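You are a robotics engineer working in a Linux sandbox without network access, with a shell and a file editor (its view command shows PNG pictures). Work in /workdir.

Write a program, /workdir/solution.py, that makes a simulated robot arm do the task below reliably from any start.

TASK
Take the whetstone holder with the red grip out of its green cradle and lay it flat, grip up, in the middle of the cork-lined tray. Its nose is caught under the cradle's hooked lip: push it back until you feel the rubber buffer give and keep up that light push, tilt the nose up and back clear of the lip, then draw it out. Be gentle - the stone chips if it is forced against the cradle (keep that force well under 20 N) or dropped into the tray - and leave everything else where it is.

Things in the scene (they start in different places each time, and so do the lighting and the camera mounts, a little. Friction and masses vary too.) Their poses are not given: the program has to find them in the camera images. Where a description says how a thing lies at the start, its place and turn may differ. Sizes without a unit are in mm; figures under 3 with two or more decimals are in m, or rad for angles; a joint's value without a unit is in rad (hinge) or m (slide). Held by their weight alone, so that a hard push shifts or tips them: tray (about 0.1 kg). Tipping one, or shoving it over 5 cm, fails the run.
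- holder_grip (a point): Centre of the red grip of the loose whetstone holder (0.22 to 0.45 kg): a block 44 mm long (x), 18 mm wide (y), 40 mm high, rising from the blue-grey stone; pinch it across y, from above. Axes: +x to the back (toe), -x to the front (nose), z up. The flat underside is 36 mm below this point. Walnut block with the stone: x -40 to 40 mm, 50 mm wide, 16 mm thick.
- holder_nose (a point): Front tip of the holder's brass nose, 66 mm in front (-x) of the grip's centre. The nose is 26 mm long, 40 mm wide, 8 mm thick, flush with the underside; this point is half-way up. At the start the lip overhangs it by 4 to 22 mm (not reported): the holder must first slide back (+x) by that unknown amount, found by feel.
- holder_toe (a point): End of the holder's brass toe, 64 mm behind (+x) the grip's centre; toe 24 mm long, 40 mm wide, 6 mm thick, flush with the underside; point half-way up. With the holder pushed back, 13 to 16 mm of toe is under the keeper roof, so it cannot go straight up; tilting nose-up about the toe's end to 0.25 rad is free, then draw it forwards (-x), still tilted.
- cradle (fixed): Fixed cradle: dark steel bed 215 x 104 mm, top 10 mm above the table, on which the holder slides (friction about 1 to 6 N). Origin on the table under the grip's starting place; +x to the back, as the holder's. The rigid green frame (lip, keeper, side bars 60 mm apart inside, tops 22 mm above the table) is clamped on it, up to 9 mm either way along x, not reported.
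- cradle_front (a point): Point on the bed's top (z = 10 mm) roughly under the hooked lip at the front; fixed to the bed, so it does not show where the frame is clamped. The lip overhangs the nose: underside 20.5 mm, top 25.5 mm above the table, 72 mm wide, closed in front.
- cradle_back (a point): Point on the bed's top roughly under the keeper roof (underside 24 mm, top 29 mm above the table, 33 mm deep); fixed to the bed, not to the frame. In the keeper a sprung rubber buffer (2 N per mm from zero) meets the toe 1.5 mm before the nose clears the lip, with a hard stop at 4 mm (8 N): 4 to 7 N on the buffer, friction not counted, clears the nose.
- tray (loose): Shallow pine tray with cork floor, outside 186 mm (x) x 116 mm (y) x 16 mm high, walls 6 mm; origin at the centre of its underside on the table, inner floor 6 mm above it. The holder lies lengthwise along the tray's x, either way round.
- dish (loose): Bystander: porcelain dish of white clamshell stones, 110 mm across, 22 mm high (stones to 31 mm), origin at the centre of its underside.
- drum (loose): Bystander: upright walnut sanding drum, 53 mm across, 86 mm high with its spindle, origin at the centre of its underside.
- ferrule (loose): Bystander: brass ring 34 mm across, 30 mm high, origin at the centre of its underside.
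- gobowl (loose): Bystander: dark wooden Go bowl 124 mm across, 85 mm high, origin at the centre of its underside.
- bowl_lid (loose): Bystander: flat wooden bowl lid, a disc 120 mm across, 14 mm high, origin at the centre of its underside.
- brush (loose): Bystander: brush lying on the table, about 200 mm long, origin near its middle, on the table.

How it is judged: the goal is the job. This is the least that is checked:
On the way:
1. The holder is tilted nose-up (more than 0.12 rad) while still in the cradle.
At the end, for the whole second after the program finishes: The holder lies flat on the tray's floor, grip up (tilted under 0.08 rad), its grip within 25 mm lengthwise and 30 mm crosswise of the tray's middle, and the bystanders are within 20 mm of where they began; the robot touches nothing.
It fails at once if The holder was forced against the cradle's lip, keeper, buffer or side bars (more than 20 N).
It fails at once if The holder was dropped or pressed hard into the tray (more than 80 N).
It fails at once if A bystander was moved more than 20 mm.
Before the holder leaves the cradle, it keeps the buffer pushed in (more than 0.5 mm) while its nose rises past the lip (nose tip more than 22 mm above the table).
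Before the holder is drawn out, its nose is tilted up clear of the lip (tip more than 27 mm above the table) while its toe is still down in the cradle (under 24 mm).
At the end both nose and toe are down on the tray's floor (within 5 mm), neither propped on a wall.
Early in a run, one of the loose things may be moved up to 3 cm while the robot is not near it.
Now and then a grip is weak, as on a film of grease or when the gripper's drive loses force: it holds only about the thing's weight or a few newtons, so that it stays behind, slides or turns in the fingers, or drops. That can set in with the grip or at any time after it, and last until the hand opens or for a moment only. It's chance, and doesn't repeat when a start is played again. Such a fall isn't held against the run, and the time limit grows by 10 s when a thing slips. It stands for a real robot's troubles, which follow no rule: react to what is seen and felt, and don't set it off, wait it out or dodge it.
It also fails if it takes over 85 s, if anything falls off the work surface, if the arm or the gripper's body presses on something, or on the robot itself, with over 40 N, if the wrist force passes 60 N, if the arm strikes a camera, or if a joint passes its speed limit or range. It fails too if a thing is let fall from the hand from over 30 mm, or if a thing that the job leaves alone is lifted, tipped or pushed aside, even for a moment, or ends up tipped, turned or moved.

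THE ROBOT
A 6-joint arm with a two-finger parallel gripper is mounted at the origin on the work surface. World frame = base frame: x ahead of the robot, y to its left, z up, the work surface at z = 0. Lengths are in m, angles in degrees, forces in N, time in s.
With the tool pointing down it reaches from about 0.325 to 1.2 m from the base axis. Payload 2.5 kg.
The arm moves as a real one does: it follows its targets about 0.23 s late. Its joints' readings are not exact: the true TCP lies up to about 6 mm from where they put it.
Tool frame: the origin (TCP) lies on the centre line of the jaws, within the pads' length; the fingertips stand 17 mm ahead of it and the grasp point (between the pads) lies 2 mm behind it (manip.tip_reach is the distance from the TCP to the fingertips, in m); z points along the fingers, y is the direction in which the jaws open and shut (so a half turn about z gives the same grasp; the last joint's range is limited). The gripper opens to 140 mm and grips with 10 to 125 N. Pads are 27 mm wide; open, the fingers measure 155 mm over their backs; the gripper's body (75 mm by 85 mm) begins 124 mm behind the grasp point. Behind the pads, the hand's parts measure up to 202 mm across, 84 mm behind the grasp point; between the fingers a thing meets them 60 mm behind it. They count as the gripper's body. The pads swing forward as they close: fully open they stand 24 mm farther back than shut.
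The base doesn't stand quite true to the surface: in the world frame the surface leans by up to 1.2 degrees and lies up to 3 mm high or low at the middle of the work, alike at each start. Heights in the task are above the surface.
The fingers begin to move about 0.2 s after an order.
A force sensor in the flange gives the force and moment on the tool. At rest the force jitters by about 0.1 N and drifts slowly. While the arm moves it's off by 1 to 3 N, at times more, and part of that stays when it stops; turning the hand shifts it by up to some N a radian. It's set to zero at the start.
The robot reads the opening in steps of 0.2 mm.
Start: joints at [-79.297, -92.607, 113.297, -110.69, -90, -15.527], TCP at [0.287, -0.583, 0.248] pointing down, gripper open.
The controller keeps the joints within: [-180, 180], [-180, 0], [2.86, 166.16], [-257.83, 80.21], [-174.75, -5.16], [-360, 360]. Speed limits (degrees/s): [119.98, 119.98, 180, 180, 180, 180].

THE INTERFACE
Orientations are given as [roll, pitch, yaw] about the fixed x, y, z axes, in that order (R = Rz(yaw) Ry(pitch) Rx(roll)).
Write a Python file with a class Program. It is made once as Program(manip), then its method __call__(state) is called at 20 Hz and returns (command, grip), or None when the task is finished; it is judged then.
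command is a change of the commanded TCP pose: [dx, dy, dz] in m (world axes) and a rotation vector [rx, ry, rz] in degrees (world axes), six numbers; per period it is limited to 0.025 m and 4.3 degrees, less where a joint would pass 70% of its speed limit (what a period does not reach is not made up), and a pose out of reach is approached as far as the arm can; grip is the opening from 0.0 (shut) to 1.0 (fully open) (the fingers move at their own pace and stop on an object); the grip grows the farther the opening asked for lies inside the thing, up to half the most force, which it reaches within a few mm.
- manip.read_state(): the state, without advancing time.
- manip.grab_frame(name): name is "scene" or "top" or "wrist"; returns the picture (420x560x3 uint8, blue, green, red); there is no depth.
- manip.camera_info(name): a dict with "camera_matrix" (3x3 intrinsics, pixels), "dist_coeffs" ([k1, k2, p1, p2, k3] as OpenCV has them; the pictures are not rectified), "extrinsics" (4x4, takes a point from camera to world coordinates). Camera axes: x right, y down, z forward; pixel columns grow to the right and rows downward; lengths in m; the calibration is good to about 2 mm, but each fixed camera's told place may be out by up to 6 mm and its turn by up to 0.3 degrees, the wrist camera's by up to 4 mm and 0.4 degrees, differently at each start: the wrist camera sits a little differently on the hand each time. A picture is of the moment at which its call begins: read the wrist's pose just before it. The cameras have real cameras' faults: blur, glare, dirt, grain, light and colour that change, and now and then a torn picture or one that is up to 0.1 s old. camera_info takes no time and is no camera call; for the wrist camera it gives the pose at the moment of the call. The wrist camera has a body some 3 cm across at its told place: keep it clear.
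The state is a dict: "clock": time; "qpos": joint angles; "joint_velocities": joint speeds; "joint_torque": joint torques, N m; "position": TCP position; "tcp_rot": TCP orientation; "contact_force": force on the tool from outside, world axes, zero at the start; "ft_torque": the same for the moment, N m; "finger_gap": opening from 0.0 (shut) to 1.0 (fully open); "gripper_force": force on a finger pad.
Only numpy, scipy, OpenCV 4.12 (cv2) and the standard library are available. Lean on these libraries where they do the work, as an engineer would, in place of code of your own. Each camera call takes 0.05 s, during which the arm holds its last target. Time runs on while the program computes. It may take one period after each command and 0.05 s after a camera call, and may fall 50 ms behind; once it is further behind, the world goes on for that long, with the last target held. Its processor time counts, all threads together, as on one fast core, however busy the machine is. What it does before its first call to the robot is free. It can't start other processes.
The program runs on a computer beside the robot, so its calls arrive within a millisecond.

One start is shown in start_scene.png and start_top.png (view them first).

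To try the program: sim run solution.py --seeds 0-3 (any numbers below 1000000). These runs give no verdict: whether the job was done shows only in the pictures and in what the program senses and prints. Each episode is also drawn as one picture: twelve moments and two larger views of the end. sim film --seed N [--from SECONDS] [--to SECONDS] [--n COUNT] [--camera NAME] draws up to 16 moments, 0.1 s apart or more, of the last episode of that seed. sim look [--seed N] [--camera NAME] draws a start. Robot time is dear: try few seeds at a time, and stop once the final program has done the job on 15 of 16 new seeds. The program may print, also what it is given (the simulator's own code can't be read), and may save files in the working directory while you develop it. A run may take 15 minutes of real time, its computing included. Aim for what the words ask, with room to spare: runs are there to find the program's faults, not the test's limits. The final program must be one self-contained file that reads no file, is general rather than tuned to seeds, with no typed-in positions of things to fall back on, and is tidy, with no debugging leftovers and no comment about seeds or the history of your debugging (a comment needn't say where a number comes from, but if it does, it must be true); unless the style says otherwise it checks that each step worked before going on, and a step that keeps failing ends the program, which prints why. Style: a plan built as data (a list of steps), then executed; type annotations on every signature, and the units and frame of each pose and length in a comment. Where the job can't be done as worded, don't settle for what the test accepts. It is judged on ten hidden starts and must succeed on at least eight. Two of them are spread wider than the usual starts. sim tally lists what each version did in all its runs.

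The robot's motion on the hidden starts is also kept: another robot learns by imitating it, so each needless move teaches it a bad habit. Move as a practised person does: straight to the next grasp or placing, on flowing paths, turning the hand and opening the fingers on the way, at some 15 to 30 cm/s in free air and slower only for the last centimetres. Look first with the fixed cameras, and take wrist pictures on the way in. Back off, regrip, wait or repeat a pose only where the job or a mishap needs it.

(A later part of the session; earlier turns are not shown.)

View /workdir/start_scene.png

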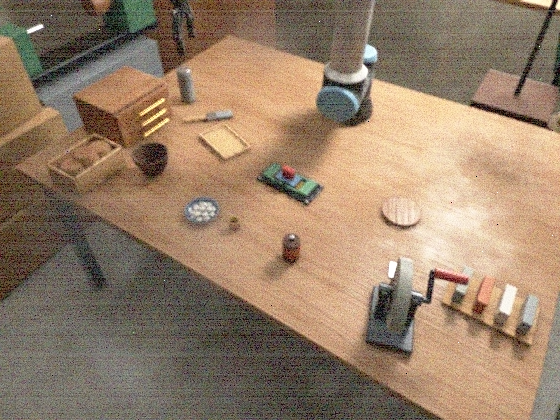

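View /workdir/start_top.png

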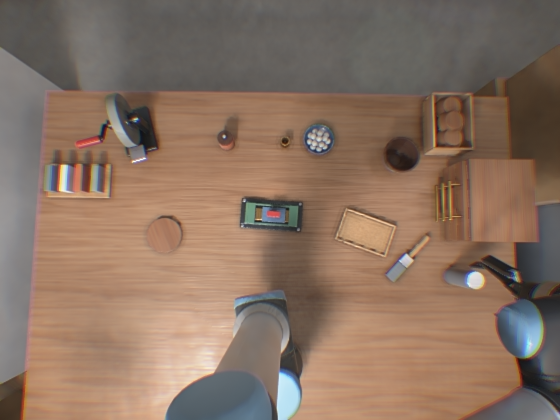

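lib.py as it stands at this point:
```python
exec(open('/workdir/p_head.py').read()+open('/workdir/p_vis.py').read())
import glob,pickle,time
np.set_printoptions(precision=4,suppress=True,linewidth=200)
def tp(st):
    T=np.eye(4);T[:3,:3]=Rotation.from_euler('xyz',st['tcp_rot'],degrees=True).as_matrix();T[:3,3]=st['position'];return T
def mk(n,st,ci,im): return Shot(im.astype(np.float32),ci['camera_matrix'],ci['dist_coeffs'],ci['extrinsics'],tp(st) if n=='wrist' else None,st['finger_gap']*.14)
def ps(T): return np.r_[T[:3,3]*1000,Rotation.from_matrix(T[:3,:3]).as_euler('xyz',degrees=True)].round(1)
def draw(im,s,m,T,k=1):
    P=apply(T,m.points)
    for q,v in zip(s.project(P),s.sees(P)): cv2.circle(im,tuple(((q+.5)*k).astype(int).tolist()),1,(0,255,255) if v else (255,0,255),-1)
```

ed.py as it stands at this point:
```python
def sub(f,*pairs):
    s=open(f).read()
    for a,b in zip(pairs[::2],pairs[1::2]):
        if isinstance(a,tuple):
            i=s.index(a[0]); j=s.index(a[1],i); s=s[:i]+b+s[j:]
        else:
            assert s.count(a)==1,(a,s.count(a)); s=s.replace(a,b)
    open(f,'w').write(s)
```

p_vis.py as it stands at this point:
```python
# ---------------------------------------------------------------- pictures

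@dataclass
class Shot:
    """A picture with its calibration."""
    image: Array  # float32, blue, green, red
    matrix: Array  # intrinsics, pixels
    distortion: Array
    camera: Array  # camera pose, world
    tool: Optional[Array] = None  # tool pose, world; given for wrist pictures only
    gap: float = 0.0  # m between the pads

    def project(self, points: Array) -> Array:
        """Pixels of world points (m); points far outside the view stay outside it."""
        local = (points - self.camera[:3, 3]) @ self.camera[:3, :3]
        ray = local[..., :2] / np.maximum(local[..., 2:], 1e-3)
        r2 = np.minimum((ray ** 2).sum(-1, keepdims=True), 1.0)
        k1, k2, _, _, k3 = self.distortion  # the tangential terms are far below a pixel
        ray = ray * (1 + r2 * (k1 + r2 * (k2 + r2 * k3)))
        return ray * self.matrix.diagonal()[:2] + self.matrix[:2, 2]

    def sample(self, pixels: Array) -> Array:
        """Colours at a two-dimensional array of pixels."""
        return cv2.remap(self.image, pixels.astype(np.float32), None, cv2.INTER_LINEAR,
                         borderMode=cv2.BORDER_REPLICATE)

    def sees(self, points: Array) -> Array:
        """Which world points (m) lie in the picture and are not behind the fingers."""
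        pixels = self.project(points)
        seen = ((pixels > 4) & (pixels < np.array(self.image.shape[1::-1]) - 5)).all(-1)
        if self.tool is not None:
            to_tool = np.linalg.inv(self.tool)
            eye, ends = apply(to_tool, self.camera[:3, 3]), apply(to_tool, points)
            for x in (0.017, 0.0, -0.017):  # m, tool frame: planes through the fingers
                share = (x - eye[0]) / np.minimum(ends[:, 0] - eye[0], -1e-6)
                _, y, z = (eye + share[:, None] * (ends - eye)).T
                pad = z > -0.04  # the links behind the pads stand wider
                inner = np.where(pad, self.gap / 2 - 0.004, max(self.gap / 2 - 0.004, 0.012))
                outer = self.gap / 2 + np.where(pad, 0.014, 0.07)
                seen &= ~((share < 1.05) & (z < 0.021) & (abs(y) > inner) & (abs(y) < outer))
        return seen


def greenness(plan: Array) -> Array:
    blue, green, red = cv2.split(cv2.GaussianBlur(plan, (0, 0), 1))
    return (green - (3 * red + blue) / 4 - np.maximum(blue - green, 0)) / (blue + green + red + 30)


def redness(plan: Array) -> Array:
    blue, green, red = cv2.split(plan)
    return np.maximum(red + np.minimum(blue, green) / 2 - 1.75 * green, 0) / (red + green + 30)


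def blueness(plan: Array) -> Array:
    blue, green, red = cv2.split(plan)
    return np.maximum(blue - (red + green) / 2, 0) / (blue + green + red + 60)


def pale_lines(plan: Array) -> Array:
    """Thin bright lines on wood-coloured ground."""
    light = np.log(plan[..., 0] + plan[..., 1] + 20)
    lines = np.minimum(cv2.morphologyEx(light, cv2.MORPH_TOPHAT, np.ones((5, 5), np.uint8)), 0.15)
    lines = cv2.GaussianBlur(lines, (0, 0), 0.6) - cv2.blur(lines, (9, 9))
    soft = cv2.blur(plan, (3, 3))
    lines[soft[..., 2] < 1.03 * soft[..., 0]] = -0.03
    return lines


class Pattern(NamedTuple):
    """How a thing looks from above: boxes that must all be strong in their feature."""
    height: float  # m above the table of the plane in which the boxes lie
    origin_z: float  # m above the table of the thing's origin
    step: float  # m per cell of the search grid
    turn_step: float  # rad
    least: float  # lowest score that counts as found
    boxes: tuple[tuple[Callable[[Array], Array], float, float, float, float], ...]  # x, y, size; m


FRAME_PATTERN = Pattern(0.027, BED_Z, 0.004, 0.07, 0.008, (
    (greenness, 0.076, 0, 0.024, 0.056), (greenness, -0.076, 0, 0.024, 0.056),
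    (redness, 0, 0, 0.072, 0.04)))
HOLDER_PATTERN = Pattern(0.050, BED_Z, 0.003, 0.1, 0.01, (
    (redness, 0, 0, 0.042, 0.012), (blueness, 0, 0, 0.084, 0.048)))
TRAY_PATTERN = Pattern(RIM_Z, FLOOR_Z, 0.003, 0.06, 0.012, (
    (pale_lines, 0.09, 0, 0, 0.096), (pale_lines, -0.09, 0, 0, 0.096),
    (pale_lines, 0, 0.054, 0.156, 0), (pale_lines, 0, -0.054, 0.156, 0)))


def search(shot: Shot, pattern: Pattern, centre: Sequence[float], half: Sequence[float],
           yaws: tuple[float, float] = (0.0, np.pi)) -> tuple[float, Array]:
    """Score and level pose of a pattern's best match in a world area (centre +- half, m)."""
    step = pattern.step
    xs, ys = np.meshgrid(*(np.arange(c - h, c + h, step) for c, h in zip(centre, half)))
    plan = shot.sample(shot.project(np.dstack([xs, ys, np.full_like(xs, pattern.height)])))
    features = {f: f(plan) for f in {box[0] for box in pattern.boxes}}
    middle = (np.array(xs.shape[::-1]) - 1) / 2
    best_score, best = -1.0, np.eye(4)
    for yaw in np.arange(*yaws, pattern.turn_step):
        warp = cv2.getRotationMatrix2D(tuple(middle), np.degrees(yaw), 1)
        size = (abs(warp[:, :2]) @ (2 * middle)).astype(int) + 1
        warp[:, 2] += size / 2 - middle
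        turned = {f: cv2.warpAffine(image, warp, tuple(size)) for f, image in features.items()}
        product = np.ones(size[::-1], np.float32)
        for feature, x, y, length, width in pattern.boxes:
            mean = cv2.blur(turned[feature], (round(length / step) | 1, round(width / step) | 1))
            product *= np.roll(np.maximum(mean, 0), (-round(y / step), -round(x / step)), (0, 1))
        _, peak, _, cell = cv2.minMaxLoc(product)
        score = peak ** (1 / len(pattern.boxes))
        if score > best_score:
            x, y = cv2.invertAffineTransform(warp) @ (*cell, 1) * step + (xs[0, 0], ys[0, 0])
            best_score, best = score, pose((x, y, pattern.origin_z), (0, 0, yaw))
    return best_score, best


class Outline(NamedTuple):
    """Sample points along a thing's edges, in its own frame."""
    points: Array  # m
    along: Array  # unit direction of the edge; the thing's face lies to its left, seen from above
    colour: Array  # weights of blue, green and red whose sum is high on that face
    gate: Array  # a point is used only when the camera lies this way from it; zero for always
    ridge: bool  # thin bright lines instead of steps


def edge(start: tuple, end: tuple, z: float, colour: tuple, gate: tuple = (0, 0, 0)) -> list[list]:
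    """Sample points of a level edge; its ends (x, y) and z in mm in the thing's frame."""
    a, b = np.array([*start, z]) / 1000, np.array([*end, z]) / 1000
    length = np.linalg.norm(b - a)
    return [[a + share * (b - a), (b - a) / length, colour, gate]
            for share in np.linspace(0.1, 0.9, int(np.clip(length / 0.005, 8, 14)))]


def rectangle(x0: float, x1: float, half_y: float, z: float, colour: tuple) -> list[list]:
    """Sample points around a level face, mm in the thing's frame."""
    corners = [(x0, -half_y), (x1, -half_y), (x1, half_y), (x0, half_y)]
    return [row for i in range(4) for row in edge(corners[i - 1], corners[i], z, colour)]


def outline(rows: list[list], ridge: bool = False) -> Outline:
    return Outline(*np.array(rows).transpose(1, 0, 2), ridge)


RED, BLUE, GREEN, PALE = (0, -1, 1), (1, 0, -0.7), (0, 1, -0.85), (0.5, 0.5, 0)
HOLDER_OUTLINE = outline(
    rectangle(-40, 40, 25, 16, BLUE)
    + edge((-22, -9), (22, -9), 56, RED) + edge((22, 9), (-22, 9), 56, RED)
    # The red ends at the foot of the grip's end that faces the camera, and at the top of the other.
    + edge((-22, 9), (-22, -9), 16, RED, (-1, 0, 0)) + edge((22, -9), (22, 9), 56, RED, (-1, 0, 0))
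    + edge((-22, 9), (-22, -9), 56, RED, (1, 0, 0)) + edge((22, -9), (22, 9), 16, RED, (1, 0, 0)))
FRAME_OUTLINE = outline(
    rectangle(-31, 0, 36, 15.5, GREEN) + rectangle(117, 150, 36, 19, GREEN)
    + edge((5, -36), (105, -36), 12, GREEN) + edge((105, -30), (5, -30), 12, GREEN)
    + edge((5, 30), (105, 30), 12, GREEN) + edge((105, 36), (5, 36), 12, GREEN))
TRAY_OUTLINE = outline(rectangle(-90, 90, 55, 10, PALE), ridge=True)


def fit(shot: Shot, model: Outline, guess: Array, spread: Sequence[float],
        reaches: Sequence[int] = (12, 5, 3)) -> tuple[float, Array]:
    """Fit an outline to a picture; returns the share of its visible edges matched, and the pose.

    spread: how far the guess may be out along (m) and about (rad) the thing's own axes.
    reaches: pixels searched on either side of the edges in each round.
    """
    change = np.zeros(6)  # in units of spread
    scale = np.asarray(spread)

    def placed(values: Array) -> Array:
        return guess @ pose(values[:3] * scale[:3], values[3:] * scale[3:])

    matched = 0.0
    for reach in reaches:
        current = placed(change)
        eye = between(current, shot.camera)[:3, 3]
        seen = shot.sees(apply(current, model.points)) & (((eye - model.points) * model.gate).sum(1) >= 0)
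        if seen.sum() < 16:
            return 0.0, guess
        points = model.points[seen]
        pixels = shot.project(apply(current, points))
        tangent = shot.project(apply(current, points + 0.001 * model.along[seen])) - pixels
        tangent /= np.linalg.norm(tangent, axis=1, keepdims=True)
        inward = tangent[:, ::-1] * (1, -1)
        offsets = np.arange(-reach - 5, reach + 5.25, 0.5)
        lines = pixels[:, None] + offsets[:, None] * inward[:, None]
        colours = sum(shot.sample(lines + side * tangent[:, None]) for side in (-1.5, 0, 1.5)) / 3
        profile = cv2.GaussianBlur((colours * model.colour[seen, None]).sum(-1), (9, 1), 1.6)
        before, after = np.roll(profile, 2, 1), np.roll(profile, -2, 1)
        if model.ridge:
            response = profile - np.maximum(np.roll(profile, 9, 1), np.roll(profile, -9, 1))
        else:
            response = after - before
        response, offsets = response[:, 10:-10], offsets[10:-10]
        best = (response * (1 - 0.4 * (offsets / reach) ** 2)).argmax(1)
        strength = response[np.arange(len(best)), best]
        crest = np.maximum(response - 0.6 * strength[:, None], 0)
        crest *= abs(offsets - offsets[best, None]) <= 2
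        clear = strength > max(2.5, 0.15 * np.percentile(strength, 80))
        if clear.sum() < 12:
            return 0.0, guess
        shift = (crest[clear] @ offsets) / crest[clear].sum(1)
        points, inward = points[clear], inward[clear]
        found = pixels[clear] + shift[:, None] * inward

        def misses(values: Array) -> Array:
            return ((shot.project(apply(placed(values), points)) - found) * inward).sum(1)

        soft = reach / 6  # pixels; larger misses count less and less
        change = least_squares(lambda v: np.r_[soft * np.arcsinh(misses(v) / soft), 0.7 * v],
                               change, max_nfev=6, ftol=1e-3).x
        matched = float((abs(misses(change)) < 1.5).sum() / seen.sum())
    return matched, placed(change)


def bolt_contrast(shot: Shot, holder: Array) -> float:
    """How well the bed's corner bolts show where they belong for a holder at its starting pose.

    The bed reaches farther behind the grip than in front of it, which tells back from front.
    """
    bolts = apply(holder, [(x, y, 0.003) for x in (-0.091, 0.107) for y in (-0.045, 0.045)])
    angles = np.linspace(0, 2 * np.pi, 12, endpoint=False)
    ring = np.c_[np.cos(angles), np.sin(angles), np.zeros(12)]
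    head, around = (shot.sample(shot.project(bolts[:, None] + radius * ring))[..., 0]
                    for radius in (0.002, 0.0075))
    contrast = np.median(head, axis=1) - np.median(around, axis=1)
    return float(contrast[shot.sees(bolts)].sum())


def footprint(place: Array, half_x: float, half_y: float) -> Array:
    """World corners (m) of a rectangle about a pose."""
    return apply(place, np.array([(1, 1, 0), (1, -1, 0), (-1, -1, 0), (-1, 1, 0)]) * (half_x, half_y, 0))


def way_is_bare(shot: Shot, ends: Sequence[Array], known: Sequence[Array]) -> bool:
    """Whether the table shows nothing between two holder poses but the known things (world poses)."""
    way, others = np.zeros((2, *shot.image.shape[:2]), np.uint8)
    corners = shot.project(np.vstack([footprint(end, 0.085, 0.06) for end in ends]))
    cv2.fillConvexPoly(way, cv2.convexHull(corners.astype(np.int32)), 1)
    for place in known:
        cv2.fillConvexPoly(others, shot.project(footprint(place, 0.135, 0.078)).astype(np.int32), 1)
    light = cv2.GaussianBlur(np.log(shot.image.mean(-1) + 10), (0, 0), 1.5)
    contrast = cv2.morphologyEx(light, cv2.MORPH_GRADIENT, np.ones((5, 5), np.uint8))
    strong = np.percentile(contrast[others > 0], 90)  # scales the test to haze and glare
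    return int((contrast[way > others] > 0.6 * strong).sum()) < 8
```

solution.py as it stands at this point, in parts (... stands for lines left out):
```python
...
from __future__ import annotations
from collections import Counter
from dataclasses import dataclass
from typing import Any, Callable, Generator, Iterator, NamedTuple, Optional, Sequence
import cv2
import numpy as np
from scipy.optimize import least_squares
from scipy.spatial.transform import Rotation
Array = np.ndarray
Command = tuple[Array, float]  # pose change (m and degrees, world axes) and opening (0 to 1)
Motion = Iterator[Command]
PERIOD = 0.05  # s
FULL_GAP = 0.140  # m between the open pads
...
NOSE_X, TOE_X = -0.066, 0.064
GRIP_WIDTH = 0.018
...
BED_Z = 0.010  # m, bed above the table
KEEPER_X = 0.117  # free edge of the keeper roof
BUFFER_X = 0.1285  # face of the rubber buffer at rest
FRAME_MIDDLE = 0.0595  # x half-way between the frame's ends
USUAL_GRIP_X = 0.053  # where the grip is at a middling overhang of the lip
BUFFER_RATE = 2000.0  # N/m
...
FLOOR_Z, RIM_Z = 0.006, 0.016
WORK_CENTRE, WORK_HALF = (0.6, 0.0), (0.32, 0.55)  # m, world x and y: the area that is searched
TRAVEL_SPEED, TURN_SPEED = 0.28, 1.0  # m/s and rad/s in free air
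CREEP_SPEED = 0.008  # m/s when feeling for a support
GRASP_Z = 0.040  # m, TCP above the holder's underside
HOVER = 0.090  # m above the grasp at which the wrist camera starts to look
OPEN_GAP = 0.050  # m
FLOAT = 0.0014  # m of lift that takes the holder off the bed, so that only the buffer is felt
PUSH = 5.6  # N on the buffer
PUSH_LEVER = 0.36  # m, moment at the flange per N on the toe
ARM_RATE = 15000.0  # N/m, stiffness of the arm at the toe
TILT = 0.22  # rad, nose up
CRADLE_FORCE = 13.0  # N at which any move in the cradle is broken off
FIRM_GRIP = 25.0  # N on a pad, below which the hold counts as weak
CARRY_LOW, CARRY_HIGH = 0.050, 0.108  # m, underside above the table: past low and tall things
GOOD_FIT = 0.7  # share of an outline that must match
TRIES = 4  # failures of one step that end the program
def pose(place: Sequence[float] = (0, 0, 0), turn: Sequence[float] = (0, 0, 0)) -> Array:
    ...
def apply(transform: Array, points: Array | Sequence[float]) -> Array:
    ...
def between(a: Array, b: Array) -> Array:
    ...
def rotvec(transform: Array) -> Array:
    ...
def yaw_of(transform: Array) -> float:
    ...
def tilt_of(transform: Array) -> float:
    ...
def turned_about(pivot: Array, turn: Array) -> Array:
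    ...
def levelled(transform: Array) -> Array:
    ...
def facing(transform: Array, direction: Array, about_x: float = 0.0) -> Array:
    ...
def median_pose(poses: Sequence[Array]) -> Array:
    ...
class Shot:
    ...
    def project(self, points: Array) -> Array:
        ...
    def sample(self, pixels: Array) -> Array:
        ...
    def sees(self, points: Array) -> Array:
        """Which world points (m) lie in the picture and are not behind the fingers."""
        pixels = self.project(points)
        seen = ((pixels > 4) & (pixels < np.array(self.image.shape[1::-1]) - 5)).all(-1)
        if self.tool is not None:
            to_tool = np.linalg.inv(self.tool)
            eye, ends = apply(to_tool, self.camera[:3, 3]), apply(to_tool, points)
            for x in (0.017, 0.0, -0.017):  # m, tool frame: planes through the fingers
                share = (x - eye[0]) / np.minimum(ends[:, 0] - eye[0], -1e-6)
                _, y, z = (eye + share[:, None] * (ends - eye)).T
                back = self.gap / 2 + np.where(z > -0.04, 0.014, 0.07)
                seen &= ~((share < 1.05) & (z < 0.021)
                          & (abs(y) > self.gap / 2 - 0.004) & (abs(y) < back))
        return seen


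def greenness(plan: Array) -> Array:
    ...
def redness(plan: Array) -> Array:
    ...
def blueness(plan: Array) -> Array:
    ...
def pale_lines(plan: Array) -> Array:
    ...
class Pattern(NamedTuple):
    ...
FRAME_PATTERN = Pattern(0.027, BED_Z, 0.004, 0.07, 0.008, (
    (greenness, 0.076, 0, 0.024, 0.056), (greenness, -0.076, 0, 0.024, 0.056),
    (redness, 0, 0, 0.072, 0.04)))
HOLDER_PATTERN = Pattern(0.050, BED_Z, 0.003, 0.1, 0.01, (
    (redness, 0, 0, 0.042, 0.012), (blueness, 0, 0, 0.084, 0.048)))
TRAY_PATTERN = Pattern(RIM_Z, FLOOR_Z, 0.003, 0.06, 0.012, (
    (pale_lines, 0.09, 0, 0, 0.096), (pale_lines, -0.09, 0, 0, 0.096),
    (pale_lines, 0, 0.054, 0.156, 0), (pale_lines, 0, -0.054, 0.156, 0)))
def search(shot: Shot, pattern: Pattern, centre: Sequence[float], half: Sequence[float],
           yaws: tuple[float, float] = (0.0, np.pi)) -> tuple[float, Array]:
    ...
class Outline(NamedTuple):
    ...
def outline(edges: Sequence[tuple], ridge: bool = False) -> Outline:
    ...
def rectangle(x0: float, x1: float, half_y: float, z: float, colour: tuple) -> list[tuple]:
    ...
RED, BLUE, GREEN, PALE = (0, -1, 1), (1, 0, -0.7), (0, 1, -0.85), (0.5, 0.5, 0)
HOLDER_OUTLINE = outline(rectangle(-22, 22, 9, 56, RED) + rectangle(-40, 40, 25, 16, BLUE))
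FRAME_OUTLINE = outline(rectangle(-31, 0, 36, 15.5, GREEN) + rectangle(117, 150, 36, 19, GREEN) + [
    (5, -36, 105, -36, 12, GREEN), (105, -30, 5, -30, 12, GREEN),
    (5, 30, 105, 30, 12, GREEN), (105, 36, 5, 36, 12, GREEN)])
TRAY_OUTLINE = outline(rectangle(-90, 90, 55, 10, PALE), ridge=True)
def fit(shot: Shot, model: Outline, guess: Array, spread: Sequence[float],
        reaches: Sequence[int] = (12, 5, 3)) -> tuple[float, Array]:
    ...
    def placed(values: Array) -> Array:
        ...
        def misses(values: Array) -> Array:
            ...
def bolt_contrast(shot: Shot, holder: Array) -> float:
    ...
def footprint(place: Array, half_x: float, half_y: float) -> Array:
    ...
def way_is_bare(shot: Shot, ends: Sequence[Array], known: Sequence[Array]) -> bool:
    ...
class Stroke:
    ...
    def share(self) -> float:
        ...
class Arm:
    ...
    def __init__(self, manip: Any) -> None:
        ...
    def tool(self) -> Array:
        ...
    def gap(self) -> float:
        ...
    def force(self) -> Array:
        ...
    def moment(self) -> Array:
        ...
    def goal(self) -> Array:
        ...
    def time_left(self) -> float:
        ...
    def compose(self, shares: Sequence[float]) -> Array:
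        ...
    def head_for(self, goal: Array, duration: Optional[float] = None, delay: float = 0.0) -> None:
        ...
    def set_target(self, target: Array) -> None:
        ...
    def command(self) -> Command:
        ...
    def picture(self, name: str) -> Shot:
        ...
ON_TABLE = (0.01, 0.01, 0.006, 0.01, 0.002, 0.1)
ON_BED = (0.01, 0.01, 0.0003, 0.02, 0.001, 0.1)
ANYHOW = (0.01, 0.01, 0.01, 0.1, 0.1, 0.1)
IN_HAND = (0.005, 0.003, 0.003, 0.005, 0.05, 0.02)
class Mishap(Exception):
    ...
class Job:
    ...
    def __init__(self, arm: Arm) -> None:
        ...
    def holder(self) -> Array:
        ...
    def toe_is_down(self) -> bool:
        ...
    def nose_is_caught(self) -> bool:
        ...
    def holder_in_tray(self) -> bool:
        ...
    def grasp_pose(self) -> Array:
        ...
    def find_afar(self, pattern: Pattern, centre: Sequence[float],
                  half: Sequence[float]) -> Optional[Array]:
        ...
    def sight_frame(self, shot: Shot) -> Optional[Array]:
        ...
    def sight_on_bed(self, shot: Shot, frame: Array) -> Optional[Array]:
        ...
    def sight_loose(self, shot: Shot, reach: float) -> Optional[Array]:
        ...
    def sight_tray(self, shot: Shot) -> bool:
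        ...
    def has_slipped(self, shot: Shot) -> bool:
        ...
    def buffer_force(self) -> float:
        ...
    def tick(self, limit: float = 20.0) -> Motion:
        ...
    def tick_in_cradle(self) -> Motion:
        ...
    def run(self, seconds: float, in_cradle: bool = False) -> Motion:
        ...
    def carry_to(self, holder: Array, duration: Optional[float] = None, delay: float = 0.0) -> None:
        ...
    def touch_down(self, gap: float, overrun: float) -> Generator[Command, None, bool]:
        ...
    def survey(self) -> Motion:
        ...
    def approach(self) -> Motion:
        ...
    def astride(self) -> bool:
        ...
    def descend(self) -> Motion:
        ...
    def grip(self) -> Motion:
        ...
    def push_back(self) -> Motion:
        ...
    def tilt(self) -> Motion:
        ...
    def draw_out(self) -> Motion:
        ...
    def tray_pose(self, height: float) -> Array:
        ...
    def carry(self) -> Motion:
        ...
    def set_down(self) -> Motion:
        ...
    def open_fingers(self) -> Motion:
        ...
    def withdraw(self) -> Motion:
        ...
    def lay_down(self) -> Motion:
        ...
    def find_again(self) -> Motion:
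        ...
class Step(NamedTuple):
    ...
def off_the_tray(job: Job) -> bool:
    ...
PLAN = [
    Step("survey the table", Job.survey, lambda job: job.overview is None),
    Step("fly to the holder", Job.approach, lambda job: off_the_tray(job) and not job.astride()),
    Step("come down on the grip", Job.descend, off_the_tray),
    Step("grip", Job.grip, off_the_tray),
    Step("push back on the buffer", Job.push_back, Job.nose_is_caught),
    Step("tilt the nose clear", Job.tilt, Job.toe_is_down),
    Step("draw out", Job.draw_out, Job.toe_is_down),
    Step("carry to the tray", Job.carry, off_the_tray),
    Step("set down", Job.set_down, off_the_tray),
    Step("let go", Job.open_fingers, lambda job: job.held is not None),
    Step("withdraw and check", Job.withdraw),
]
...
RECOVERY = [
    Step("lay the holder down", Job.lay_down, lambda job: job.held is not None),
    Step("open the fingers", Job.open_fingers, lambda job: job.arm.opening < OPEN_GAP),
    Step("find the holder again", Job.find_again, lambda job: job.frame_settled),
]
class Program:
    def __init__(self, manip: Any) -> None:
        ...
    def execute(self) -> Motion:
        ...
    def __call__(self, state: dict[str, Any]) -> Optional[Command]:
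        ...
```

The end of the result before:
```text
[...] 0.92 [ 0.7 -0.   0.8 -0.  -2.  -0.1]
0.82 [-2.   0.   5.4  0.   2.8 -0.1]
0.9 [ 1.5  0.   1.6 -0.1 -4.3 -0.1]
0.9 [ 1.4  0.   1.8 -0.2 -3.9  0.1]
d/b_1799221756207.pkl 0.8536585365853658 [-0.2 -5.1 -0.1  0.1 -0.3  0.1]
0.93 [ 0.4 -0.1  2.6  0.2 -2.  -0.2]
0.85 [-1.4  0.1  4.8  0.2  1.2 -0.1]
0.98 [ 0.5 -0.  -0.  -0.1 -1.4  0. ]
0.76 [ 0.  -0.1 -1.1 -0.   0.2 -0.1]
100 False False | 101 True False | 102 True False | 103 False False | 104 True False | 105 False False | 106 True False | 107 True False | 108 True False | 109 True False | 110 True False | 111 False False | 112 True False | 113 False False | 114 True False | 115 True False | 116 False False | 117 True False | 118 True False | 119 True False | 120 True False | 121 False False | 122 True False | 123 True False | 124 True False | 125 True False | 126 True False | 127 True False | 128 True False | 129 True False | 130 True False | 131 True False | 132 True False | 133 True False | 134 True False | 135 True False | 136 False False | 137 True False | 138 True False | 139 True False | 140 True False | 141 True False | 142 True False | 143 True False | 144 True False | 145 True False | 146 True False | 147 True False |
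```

```bash
cd /workdir; for s in 1 2 3 4 5 6 7 $(seq 100 124); do p=$(sim look --seed $s --camera wrist | awk '{print $2}'); mv $p looks/wrist_$s.png; done
cat > t7.py <<'E'
from lib import *
D=pickle.load(open(sorted(glob.glob('d/p_*'))[0],'rb')); ci=D['wrist'][0]; o=[]
for k in range(1,7):
    im=cv2.imread(f'looks/wrist_{k}.png'); s=mk('wrist',D['st'],ci,im)
    b=cv2.resize(im,None,fx=4,fy=4,interpolation=cv2.INTER_CUBIC); b=(255*(b/255)**.7).astype(np.uint8)
    for sg in(-1,1):
        for p in [(x,sg*y,z) for x in(-.0135,.0135) for y in (.07,.077) for z in(-.007,-.04)]:
            q=s.project(apply(s.tool,p)); cv2.circle(b,tuple(((q+.5)*4).astype(int).tolist()),2,(0,255,0),-1)
    o.append(np.hstack([b[900:1400,480:840],b[900:1400,1660:2140]]))
cv2.imwrite('m.png',np.vstack([np.hstack(o[i:i+2]) for i in (0,2,4)]))
E
python3 t7.py
```

View /workdir/m.png

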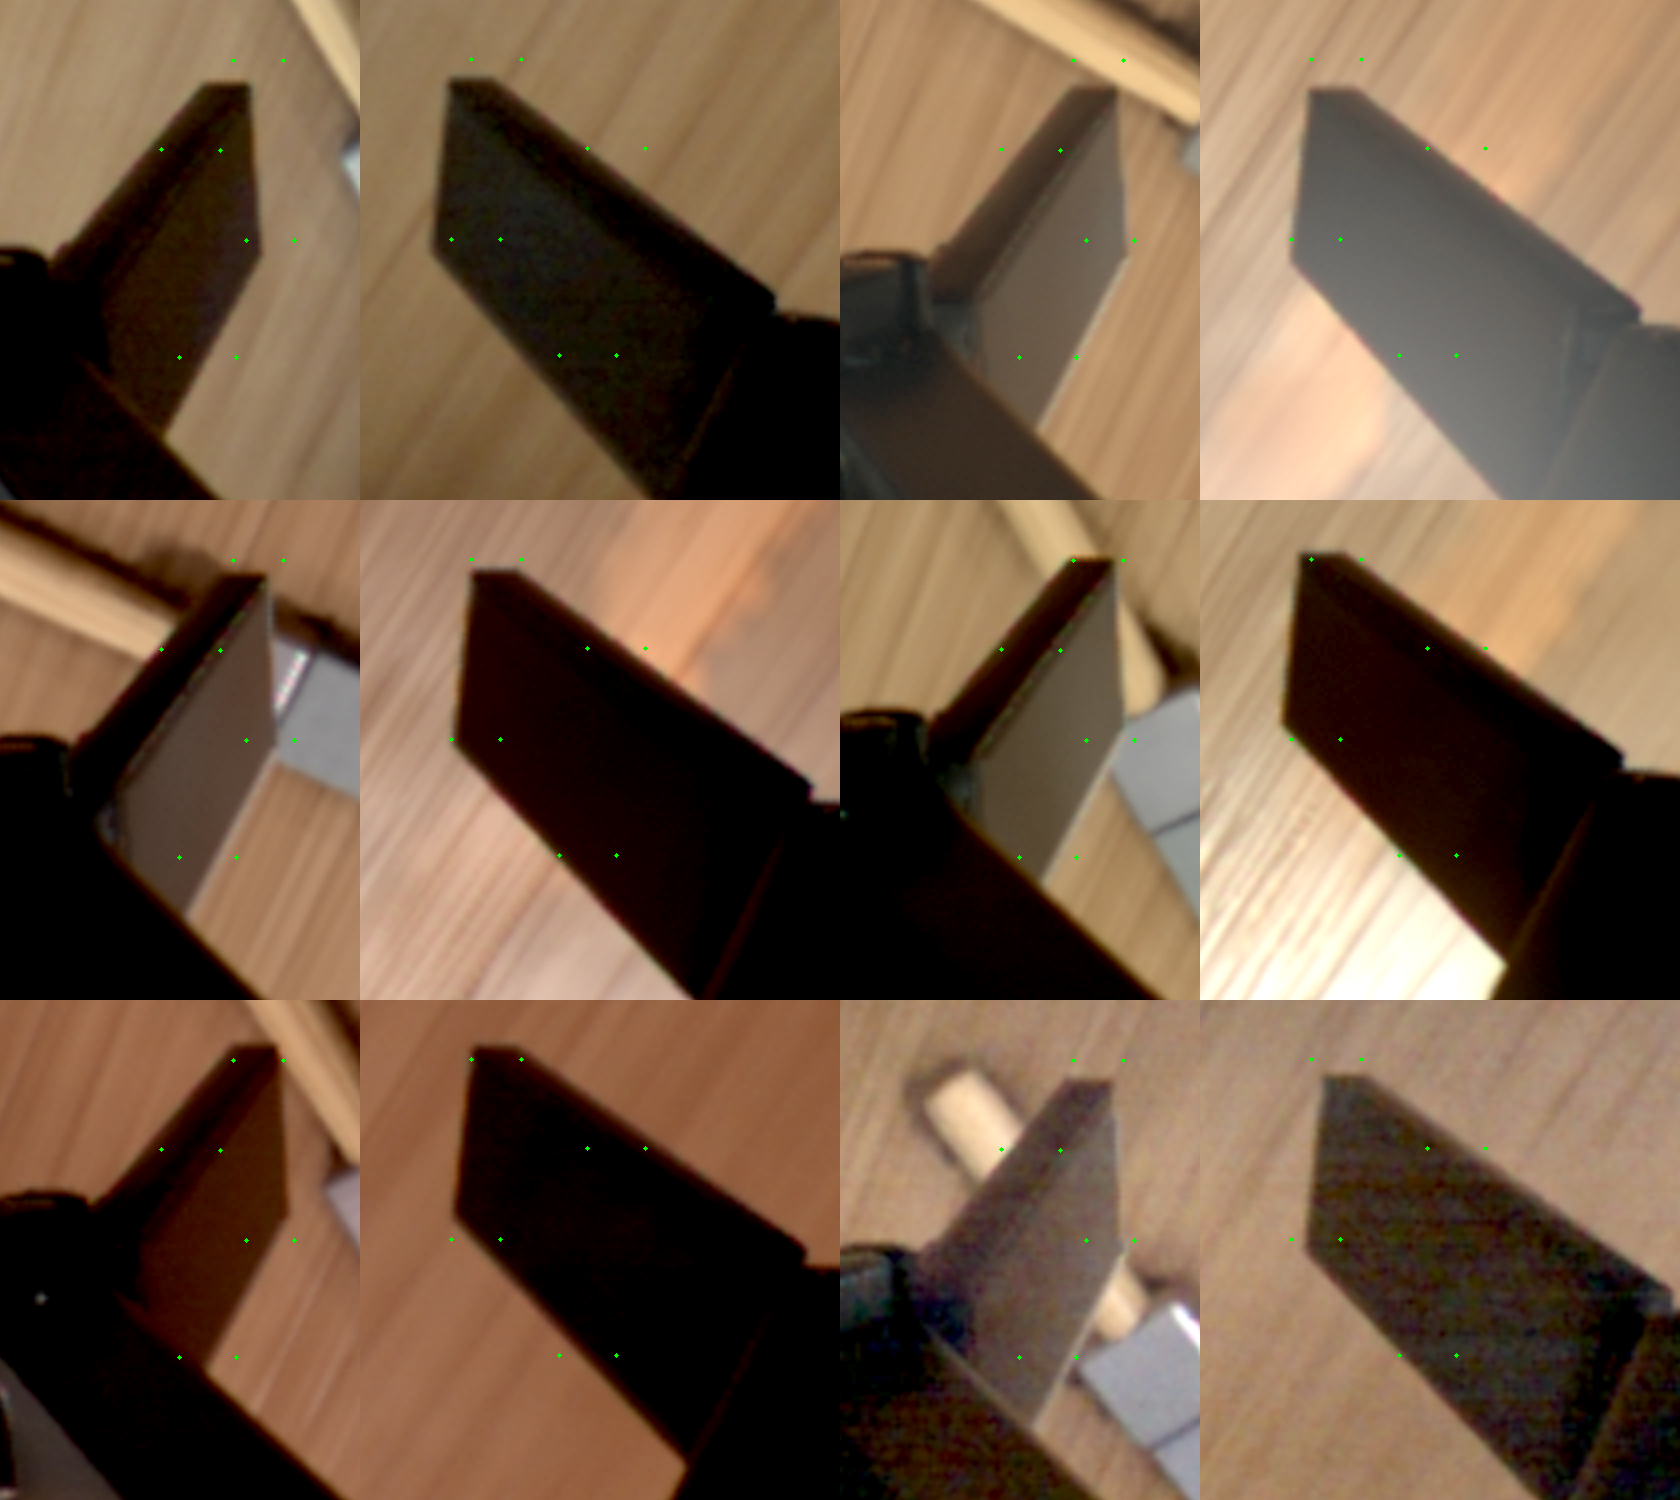

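```bash
cd /workdir; python3 - <<'E'
from ed import sub
sub('p_vis.py',
"    gate: Array  # a point is used only when the camera lies this way from it; zero for always\n","",
"the thing's face lies to its left, seen from above","the thing lies to its left, seen from the camera",
"is high on that face","is high on the thing",
("def edge(","def fit("),'''def chain(colour: tuple, *corners: tuple) -> list[list]:
    """Sample points of the edges that join corners (mm, the thing's frame) in turn."""
    ends = np.array(corners) / 1000
    rows = []
    for a, b in zip(ends, ends[1:]):
        length = np.linalg.norm(b - a)
        shares = np.linspace(0.1, 0.9, int(np.clip(length / 0.004, 6, 14)))
        rows += [[a + share * (b - a), (b - a) / length, colour] for share in shares]
    return rows


def rectangle(colour: tuple, x0: float, x1: float, half_y: float, z: float) -> list[list]:
    """Sample points around a level face, mm in the thing's frame."""
    return chain(colour, (x0, -half_y, z), (x1, -half_y, z), (x1, half_y, z), (x0, half_y, z),
                 (x0, -half_y, z))


def outline(rows: list[list], ridge: bool = False) -> Outline:
    return Outline(*np.array(rows).transpose(1, 0, 2), ridge)


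RED, BLUE, GREEN = (0, -1, 1), (1, 0, -0.7), (0, 1, -0.85)
PALE, DARK = (0.5, 0.5, 0), (0, -0.5, -0.5)
STONE_OUTLINE = outline(rectangle(BLUE, -40, 40, 25, 16))
HOLDER_OUTLINE = outline(rectangle(BLUE, -40, 40, 25, 16) + rectangle(RED, -22, 22, 9, 56))
FRAME_OUTLINE = outline(
    rectangle(GREEN, -31, 0, 36, 15.5) + rectangle(GREEN, 117, 150, 36, 19)
    + chain(GREEN, (5, -36, 12), (105, -36, 12)) + chain(GREEN, (105, -30, 12), (5, -30, 12))
    + chain(GREEN, (5, 30, 12), (105, 30, 12)) + chain(GREEN, (105, 36, 12), (5, 36, 12)))
TRAY_OUTLINE = outline(rectangle(PALE, -90, 90, 55, 10), ridge=True)
PAD = [(12.5, 76.5, -45), (12.5, 76.5, -7), (12.5, 70, -7), (-12.5, 70, -7), (-12.5, 70, -45)]
OPEN_PADS_OUTLINE = outline(  # the fully open pads as the wrist camera sees them; mm, tool frame
    chain(DARK, *PAD) + chain(DARK, *[(x, -y, z) for x, y, z in reversed(PAD)]))


''',
"        eye = between(current, shot.camera)[:3, 3]\n        seen = shot.sees(apply(current, model.points)) & (((eye - model.points) * model.gate).sum(1) >= 0)\n","        seen = shot.sees(apply(current, model.points))\n",
("                pad = z > -0.04","        return seen"),'''                back = self.gap / 2 + np.where(z > -0.04, 0.014, 0.07)
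                seen &= ~((share < 1.05) & (z < 0.021)
                          & (abs(y) > self.gap / 2 - 0.004) & (abs(y) < back))
''')
E
cat > t7.py <<'E'
from lib import *
D=pickle.load(open(sorted(glob.glob('d/p_*'))[0],'rb')); ci=D['wrist'][0]; o=[]
for k in [*range(1,8),*range(100,125)]:
    s=mk('wrist',D['st'],ci,cv2.imread(f'looks/wrist_{k}.png')); T=s.tool; s.tool=None
    q,P=fit(s,OPEN_PADS_OUTLINE,T,(.003,.003,.003,.003,.003,.007)); o.append(ps(between(T,P))); print(k,round(q,2),o[-1])
print(np.mean(o,0),np.std(o,0))
IN=(0.005,0.003,0.003,0.001,0.001,0.02);ANYHOW = (0.01, 0.01, 0.01, 0.1, 0.1, 0.1)
V2=outline(rectangle(BLUE, -40, 40, 25, 16)+chain(RED,(-22,-9,56),(22,-9,56),(22,9,56),(-22,9,56)))
for fn in sorted(glob.glob('d/c_*')):
    L=pickle.load(open(fn,'rb')); print(fn); held=None;F=L['frame']
    for i,(n,ph,t,d) in enumerate(L['shots']):
        f=[x for x in L['fits'] if x[0]==i and x[2]=='H']
        if not f: continue
        s=Shot(**dict(d,image=d['image'].astype(np.float32))); old=max(f,key=lambda x:x[3])
        if ph=='grip':
            q,H=fit(s,STONE_OUTLINE,last,(0.003, 0.005, 0.0005, 0.001, 0.001, 0.02)); held=between(s.tool,H); print(i,ph,round(q,2),ps(between(last,H)))
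        elif ph[:4] in('tilt','draw','set ','lay '):
            q,H=fit(s,STONE_OUTLINE,s.tool@held,IN); print(i,ph[:4],round(q,2),ps(between(s.tool@held,H)))
        else:
            last=old[4]
            if ph[:4] in('find','with'):
              q,H=fit(s,V2,old[4]@pose((.003,.002,0)),ANYHOW); q1,H1=fit(s,HOLDER_OUTLINE,old[4]@pose((.003,.002,0)),ANYHOW); print(i,ph[:4],round(q1,2),round(q,2),ps(between(F,H1)),ps(between(F,H)))
for fn in sorted(glob.glob('d/b_*')):
    sh,log,F,H=pickle.load(open(fn,'rb')); s=mk(*sh[5]); q,H2=fit(s,STONE_OUTLINE,H,(0.003, 0.005, 0.0005, 0.001, 0.001, 0.02)); held=between(s.tool,H2); print(fn,q,ps(between(H,H2)))
    for x in sh[6:-1]:
        if x[0]=='wrist': s=mk(*x); q,H=fit(s,STONE_OUTLINE,s.tool@held,IN); print(round(q,2),ps(between(s.tool@held,H)))
E
python3 t7.py
```

```text
1 1.0 [-1.2 -4.1 -2.4  0.   0.  -0.2]
2 0.98 [-2.3 -0.8 -1.5 -0.1  0.   0.2]
3 0.93 [ 0.6 -1.7 -3.6 -0.   0.  -0.1]
4 1.0 [ 1.3 -1.6  1.  -0.   0.  -0.3]
5 1.0 [ 3.2 -0.4 -0.1 -0.   0.   0.2]
6 1.0 [ 0.1 -0.6 -4.9 -0.   0.  -0.2]
7 1.0 [ 0.3 -2.6 -3.3 -0.1  0.  -0.2]
100 1.0 [-1.8 -2.1 -2.6 -0.   0.1  0.1]
101 0.98 [-1.2 -1.3 -3.3 -0.   0.  -0.3]
102 1.0 [ 2.2 -1.9  1.5 -0.   0.  -0.1]
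103 0.95 [-1.2  0.1 -2.2 -0.1  0.  -0. ]
104 1.0 [-1.3 -2.4 -2.9 -0.   0.   0. ]
105 1.0 [ 1.4  1.9 -2.5 -0.   0.  -0.3]
106 0.97 [ 0.7 -1.3 -2.7  0.   0.1  0. ]
107 1.0 [ 0.7 -0.9 -0.5  0.   0.1 -0.4]
108 1.0 [-2.2 -2.1  0.3 -0.1  0.   0.1]
109 0.97 [ 1.7  2.3 -2.3 -0.1  0.   0.3]
110 1.0 [-1.6 -1.5 -3.6 -0.   0.1 -0. ]
111 1.0 [-0.4 -0.9 -2.3  0.   0.1 -0.3]
112 1.0 [ 1.4  0.5 -3.1 -0.   0.  -0.2]
113 0.97 [ 4.  -0.8 -2.3 -0.1  0.   0.1]
114 0.98 [-0.5 -1.6  0.3 -0.   0.  -0.1]
115 1.0 [ 2.5 -2.   2.3  0.   0.1  0. ]
116 1.0 [ 3.8 -3.7 -1.2 -0.1  0.   0.1]
117 1.0 [ 2.2 -1.3  1.3 -0.1  0.   0.1]
118 1.0 [ 0.7 -3.1 -1.  -0.1 -0.   0.1]
119 1.0 [-3.6 -0.6 -3.9 -0.1  0.   0.2]
120 1.0 [ 1.2 -3.6 -1.  -0.   0.1  0.2]
121 1.0 [ 3.1  0.6 -3.6 -0.   0.1 -0.2]
122 1.0 [-0.6 -1.2  0.4 -0.1  0.   0. ]
123 1.0 [ 0.1 -2.  -3.4 -0.   0.1 -0.1]
124 0.98 [-1.5 -1.2 -0.3 -0.   0.  -0.3]
[ 0.3687 -1.3094 -1.6688 -0.0344  0.0281 -0.05  ] [1.8681 1.3994 1.8004 0.0475 0.045  0.1837]
d/c_22032569.pkl
7 grip 1.0 [ 0.1 -1.7  0.   0.   0.   0.1]
8 tilt 1.0 [ 0.1  0.  -1.1 -0.  -0.   0.1]
9 draw 1.0 [ 0.   0.  -0.8 -0.  -0.   0. ]
10 set  1.0 [ 0.7  0.4 -1.  -0.  -0.   0.3]
12 with 1.0 1.0 [-183.5 -267.    -1.9   -1.4   -0.    44. ] [-183.4 -266.8   -1.9   -1.4   -0.8   43.9]
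d/c_22054761.pkl
7 grip 1.0 [-0.2 -1.7 -0.  -0.  -0.   0. ]
8 lay  1.0 [-6.  -0.3 -1.3 -0.  -0.  -0.2]
9 lay  1.0 [-6.1 -0.3 -1.4 -0.  -0.  -0.3]
10 lay  1.0 [-6.3 -0.3 -1.3 -0.  -0.  -0.1]
11 find 0.86 0.85 [64.3  0.1 -1.6 -1.6 -0.6 -0.4] [64.3  0.1 -1.4 -1.6 -1.  -0.3]
16 grip 1.0 [ 0.2 -1.6  0.1  0.   0.   0. ]
17 tilt 1.0 [ 0.  -0.2 -1.4 -0.  -0.  -0.2]
18 draw 1.0 [ 0.1 -0.2 -0.7 -0.  -0.  -0.1]
19 set  1.0 [ 0.4  0.4 -1.9 -0.  -0.   0. ]
21 with 1.0 1.0 [-400.   -87.    -2.7   -1.5   -0.7  -13.2] [-399.8  -87.    -2.6   -1.6   -1.4  -13.2]
d/c_22211913.pkl
8 grip 1.0 [-0.2 -0.6  0.1  0.   0.  -0. ]
9 tilt 0.96 [-6.3  0.1 -7.3 -0.  -0.  -0.1]
10 tilt 0.96 [-6.4  0.  -7.7 -0.  -0.  -0.3]
11 tilt 0.96 [-6.4  0.  -7.7 -0.  -0.  -0.4]
12 lay  0.96 [-6.4  0.1 -8.  -0.  -0.  -0.3]
13 find 1.0 1.0 [62.6  0.3  7.8 -1.4  6.5 -0.3] [62.6  0.3  7.9 -1.4  6.4 -0.3]
19 grip 1.0 [-0.1 -0.2  0.   0.   0.   0.2]
20 tilt 1.0 [ 0.1  0.  -0.3  0.  -0.   0.1]
21 draw 1.0 [ 0.  -0.  -0.2  0.  -0.   0.1]
22 set  1.0 [ 0.5  0.2 -1.5 -0.  -0.  -0.1]
23 with 1.0 1.0 [-138.3  171.4  -10.    -1.5   -0.7  -12.1] [-138.2  171.4   -9.9   -1.5   -1.3  -12.1]
d/c_22339991.pkl
7 grip 1.0 [-0.2 -0.7  0.   0.   0.  -0.1]
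8 tilt 1.0 [-0.1 -0.1 -0.7 -0.  -0.   0.1]
9 draw 1.0 [ 0.1 -0.  -0.1 -0.  -0.   0.1]
10 draw 1.0 [ 0.  -0.  -0.7 -0.  -0.   0.1]
11 draw 1.0 [ 0.1 -0.1 -0.8 -0.  -0.   0.1]
12 lay  1.0 [ 0.1 -0.1 -0.6 -0.  -0.  -0.1]
13 find 1.0 1.0 [45.4  0.3  8.3 -1.3  6.7  0.1] [45.4  0.3  8.4 -1.3  6.6  0. ]
18 grip 1.0 [-0.2 -0.4  0.   0.   0.   0.2]
19 tilt 1.0 [ 0.2  0.1 -1.1 -0.  -0.  -0.1]
20 draw 1.0 [ 0.1  0.1 -0.4 -0.  -0.  -0. ]
21 draw 1.0 [ 0.1  0.1 -0.3 -0.  -0.   0.1]
22 draw 1.0 [ 0.1  0.  -0.5 -0.   0.   0.2]
23 lay  1.0 [ 0.1  0.1 -0.4 -0.  -0.   0.1]
24 find 1.0 1.0 [44.8 -0.5  8.  -1.2  6.9  0.3] [44.8 -0.5  8.1 -1.3  6.7  0.3]
29 grip 1.0 [-0.2 -0.2 -0.  -0.  -0.   0.3]
30 tilt 1.0 [ 0.3 -0.  -1.5 -0.  -0.  -0. ]
31 draw 1.0 [ 0.2 -0.1 -0.9 -0.  -0.  -0.1]
32 draw 1.0 [ 0.3 -0.  -1.3  0.  -0.   0. ]
33 draw 1.0 [ 0.3 -0.  -1.4 -0.  -0.  -0. ]
34 lay  1.0 [ 0.3 -0.  -1.2  0.  -0.  -0.1]
35 find 0.99 1.0 [44.8 -1.2  8.2 -1.1  6.8  0.5] [44.9 -1.2  8.4 -1.1  6.5  0.4]
40 grip 1.0 [-0.1 -0.3  0.  -0.  -0.   0.3]
41 tilt 1.0 [-0.1 -0.1 -0.4  0.  -0.  -0.2]
42 draw 1.0 [ 0.1 -0.  -0.9  0.  -0.  -0.2]
43 draw 1.0 [-0.  -0.  -0.4  0.  -0.  -0.1]
44 draw 1.0 [ 0.  -0.1 -0.7 -0.  -0.   0. ]
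45 find 0.52 0.5 [-54.2   6.7 -61.    5.2 -25.7  -1.4] [-56.8   5.7 -55.6   4.3 -27.2  -1.8]
46 find 1.0 1.0 [-96.   -2.1  -4.3  -1.3  -6.8   0.1] [-95.8  -2.1  -3.9  -1.3  -7.8  -0.1]
51 grip 1.0 [-0.5 -0.5  0.   0.   0.   0. ]
52 find 0.88 0.93 [-116.1   10.   -11.4   -1.1   -1.9   -0.1] [-116.1   10.   -11.4   -1.1   -2.    -0.1]
57 grip 1.0 [-0.4 -0.6 -0.   0.  -0.   0.1]
58 set  1.0 [ 0.2  0.1 -0.9  0.  -0.   0.1]
59 with 1.0 1.0 [-319.1    4.2   -7.3   -1.4   -1.8   -5.8] [-319.1    4.2   -7.    -1.4   -2.3   -5.8]
d/c_22396570.pkl
7 grip 1.0 [-0.1 -2.5 -0.1  0.  -0.   0.1]
8 tilt 1.0 [ 0.  -0.3 -0.8  0.  -0.   0.1]
9 lay  0.86 [ 7.7  0.1 -3.1 -0.  -0.  -0.1]
10 lay  0.9 [ 7.6  0.1 -1.6 -0.   0.  -0. ]
11 lay  0.9 [ 7.7  0.2 -1.7 -0.  -0.  -0. ]
12 find 1.0 1.0 [64.4 -0.4 -1.  -1.1 -1.1  0.2] [64.4 -0.4 -0.6 -1.1 -1.5  0.2]
17 grip 1.0 [ 0.  -2.3 -0.  -0.  -0.   0.2]
18 tilt 1.0 [ 0.  -0.3 -0.9 -0.  -0.   0.1]
19 draw 1.0 [ 0.2 -0.3 -1.1  0.  -0.  -0.1]
20 set  1.0 [ 0.8 -0.1 -1.6 -0.  -0.  -0.1]
21 with 1.0 1.0 [-276.4 -248.    -4.3   -1.    -0.2   50. ] [-276.3 -247.9   -4.3   -1.    -0.9   50. ]
d/b_1799221756112.pkl 1.0 [ 0.1 -1.2 -0.2 -0.  -0.   0. ]
1.0 [ 0.3  0.  -1.7 -0.  -0.  -0.1]
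1.0 [ 0.4 -0.  -1.9 -0.  -0.  -0.2]
1.0 [ 0.5  0.  -2.  -0.  -0.  -0.2]
1.0 [ 0.6 -0.  -1.9 -0.  -0.  -0.2]
d/b_1799221756207.pkl 1.0 [-0.5 -5.1 -0.2 -0.  -0.   0.2]
1.0 [ 0.2  0.  -1.2 -0.  -0.  -0. ]
1.0 [ 0.1  0.  -0.9 -0.  -0.  -0.1]
1.0 [ 0.4 -0.1 -2.4  0.  -0.  -0.3]
1.0 [ 0.3 -0.2 -1.5  0.  -0.  -0.2]
```

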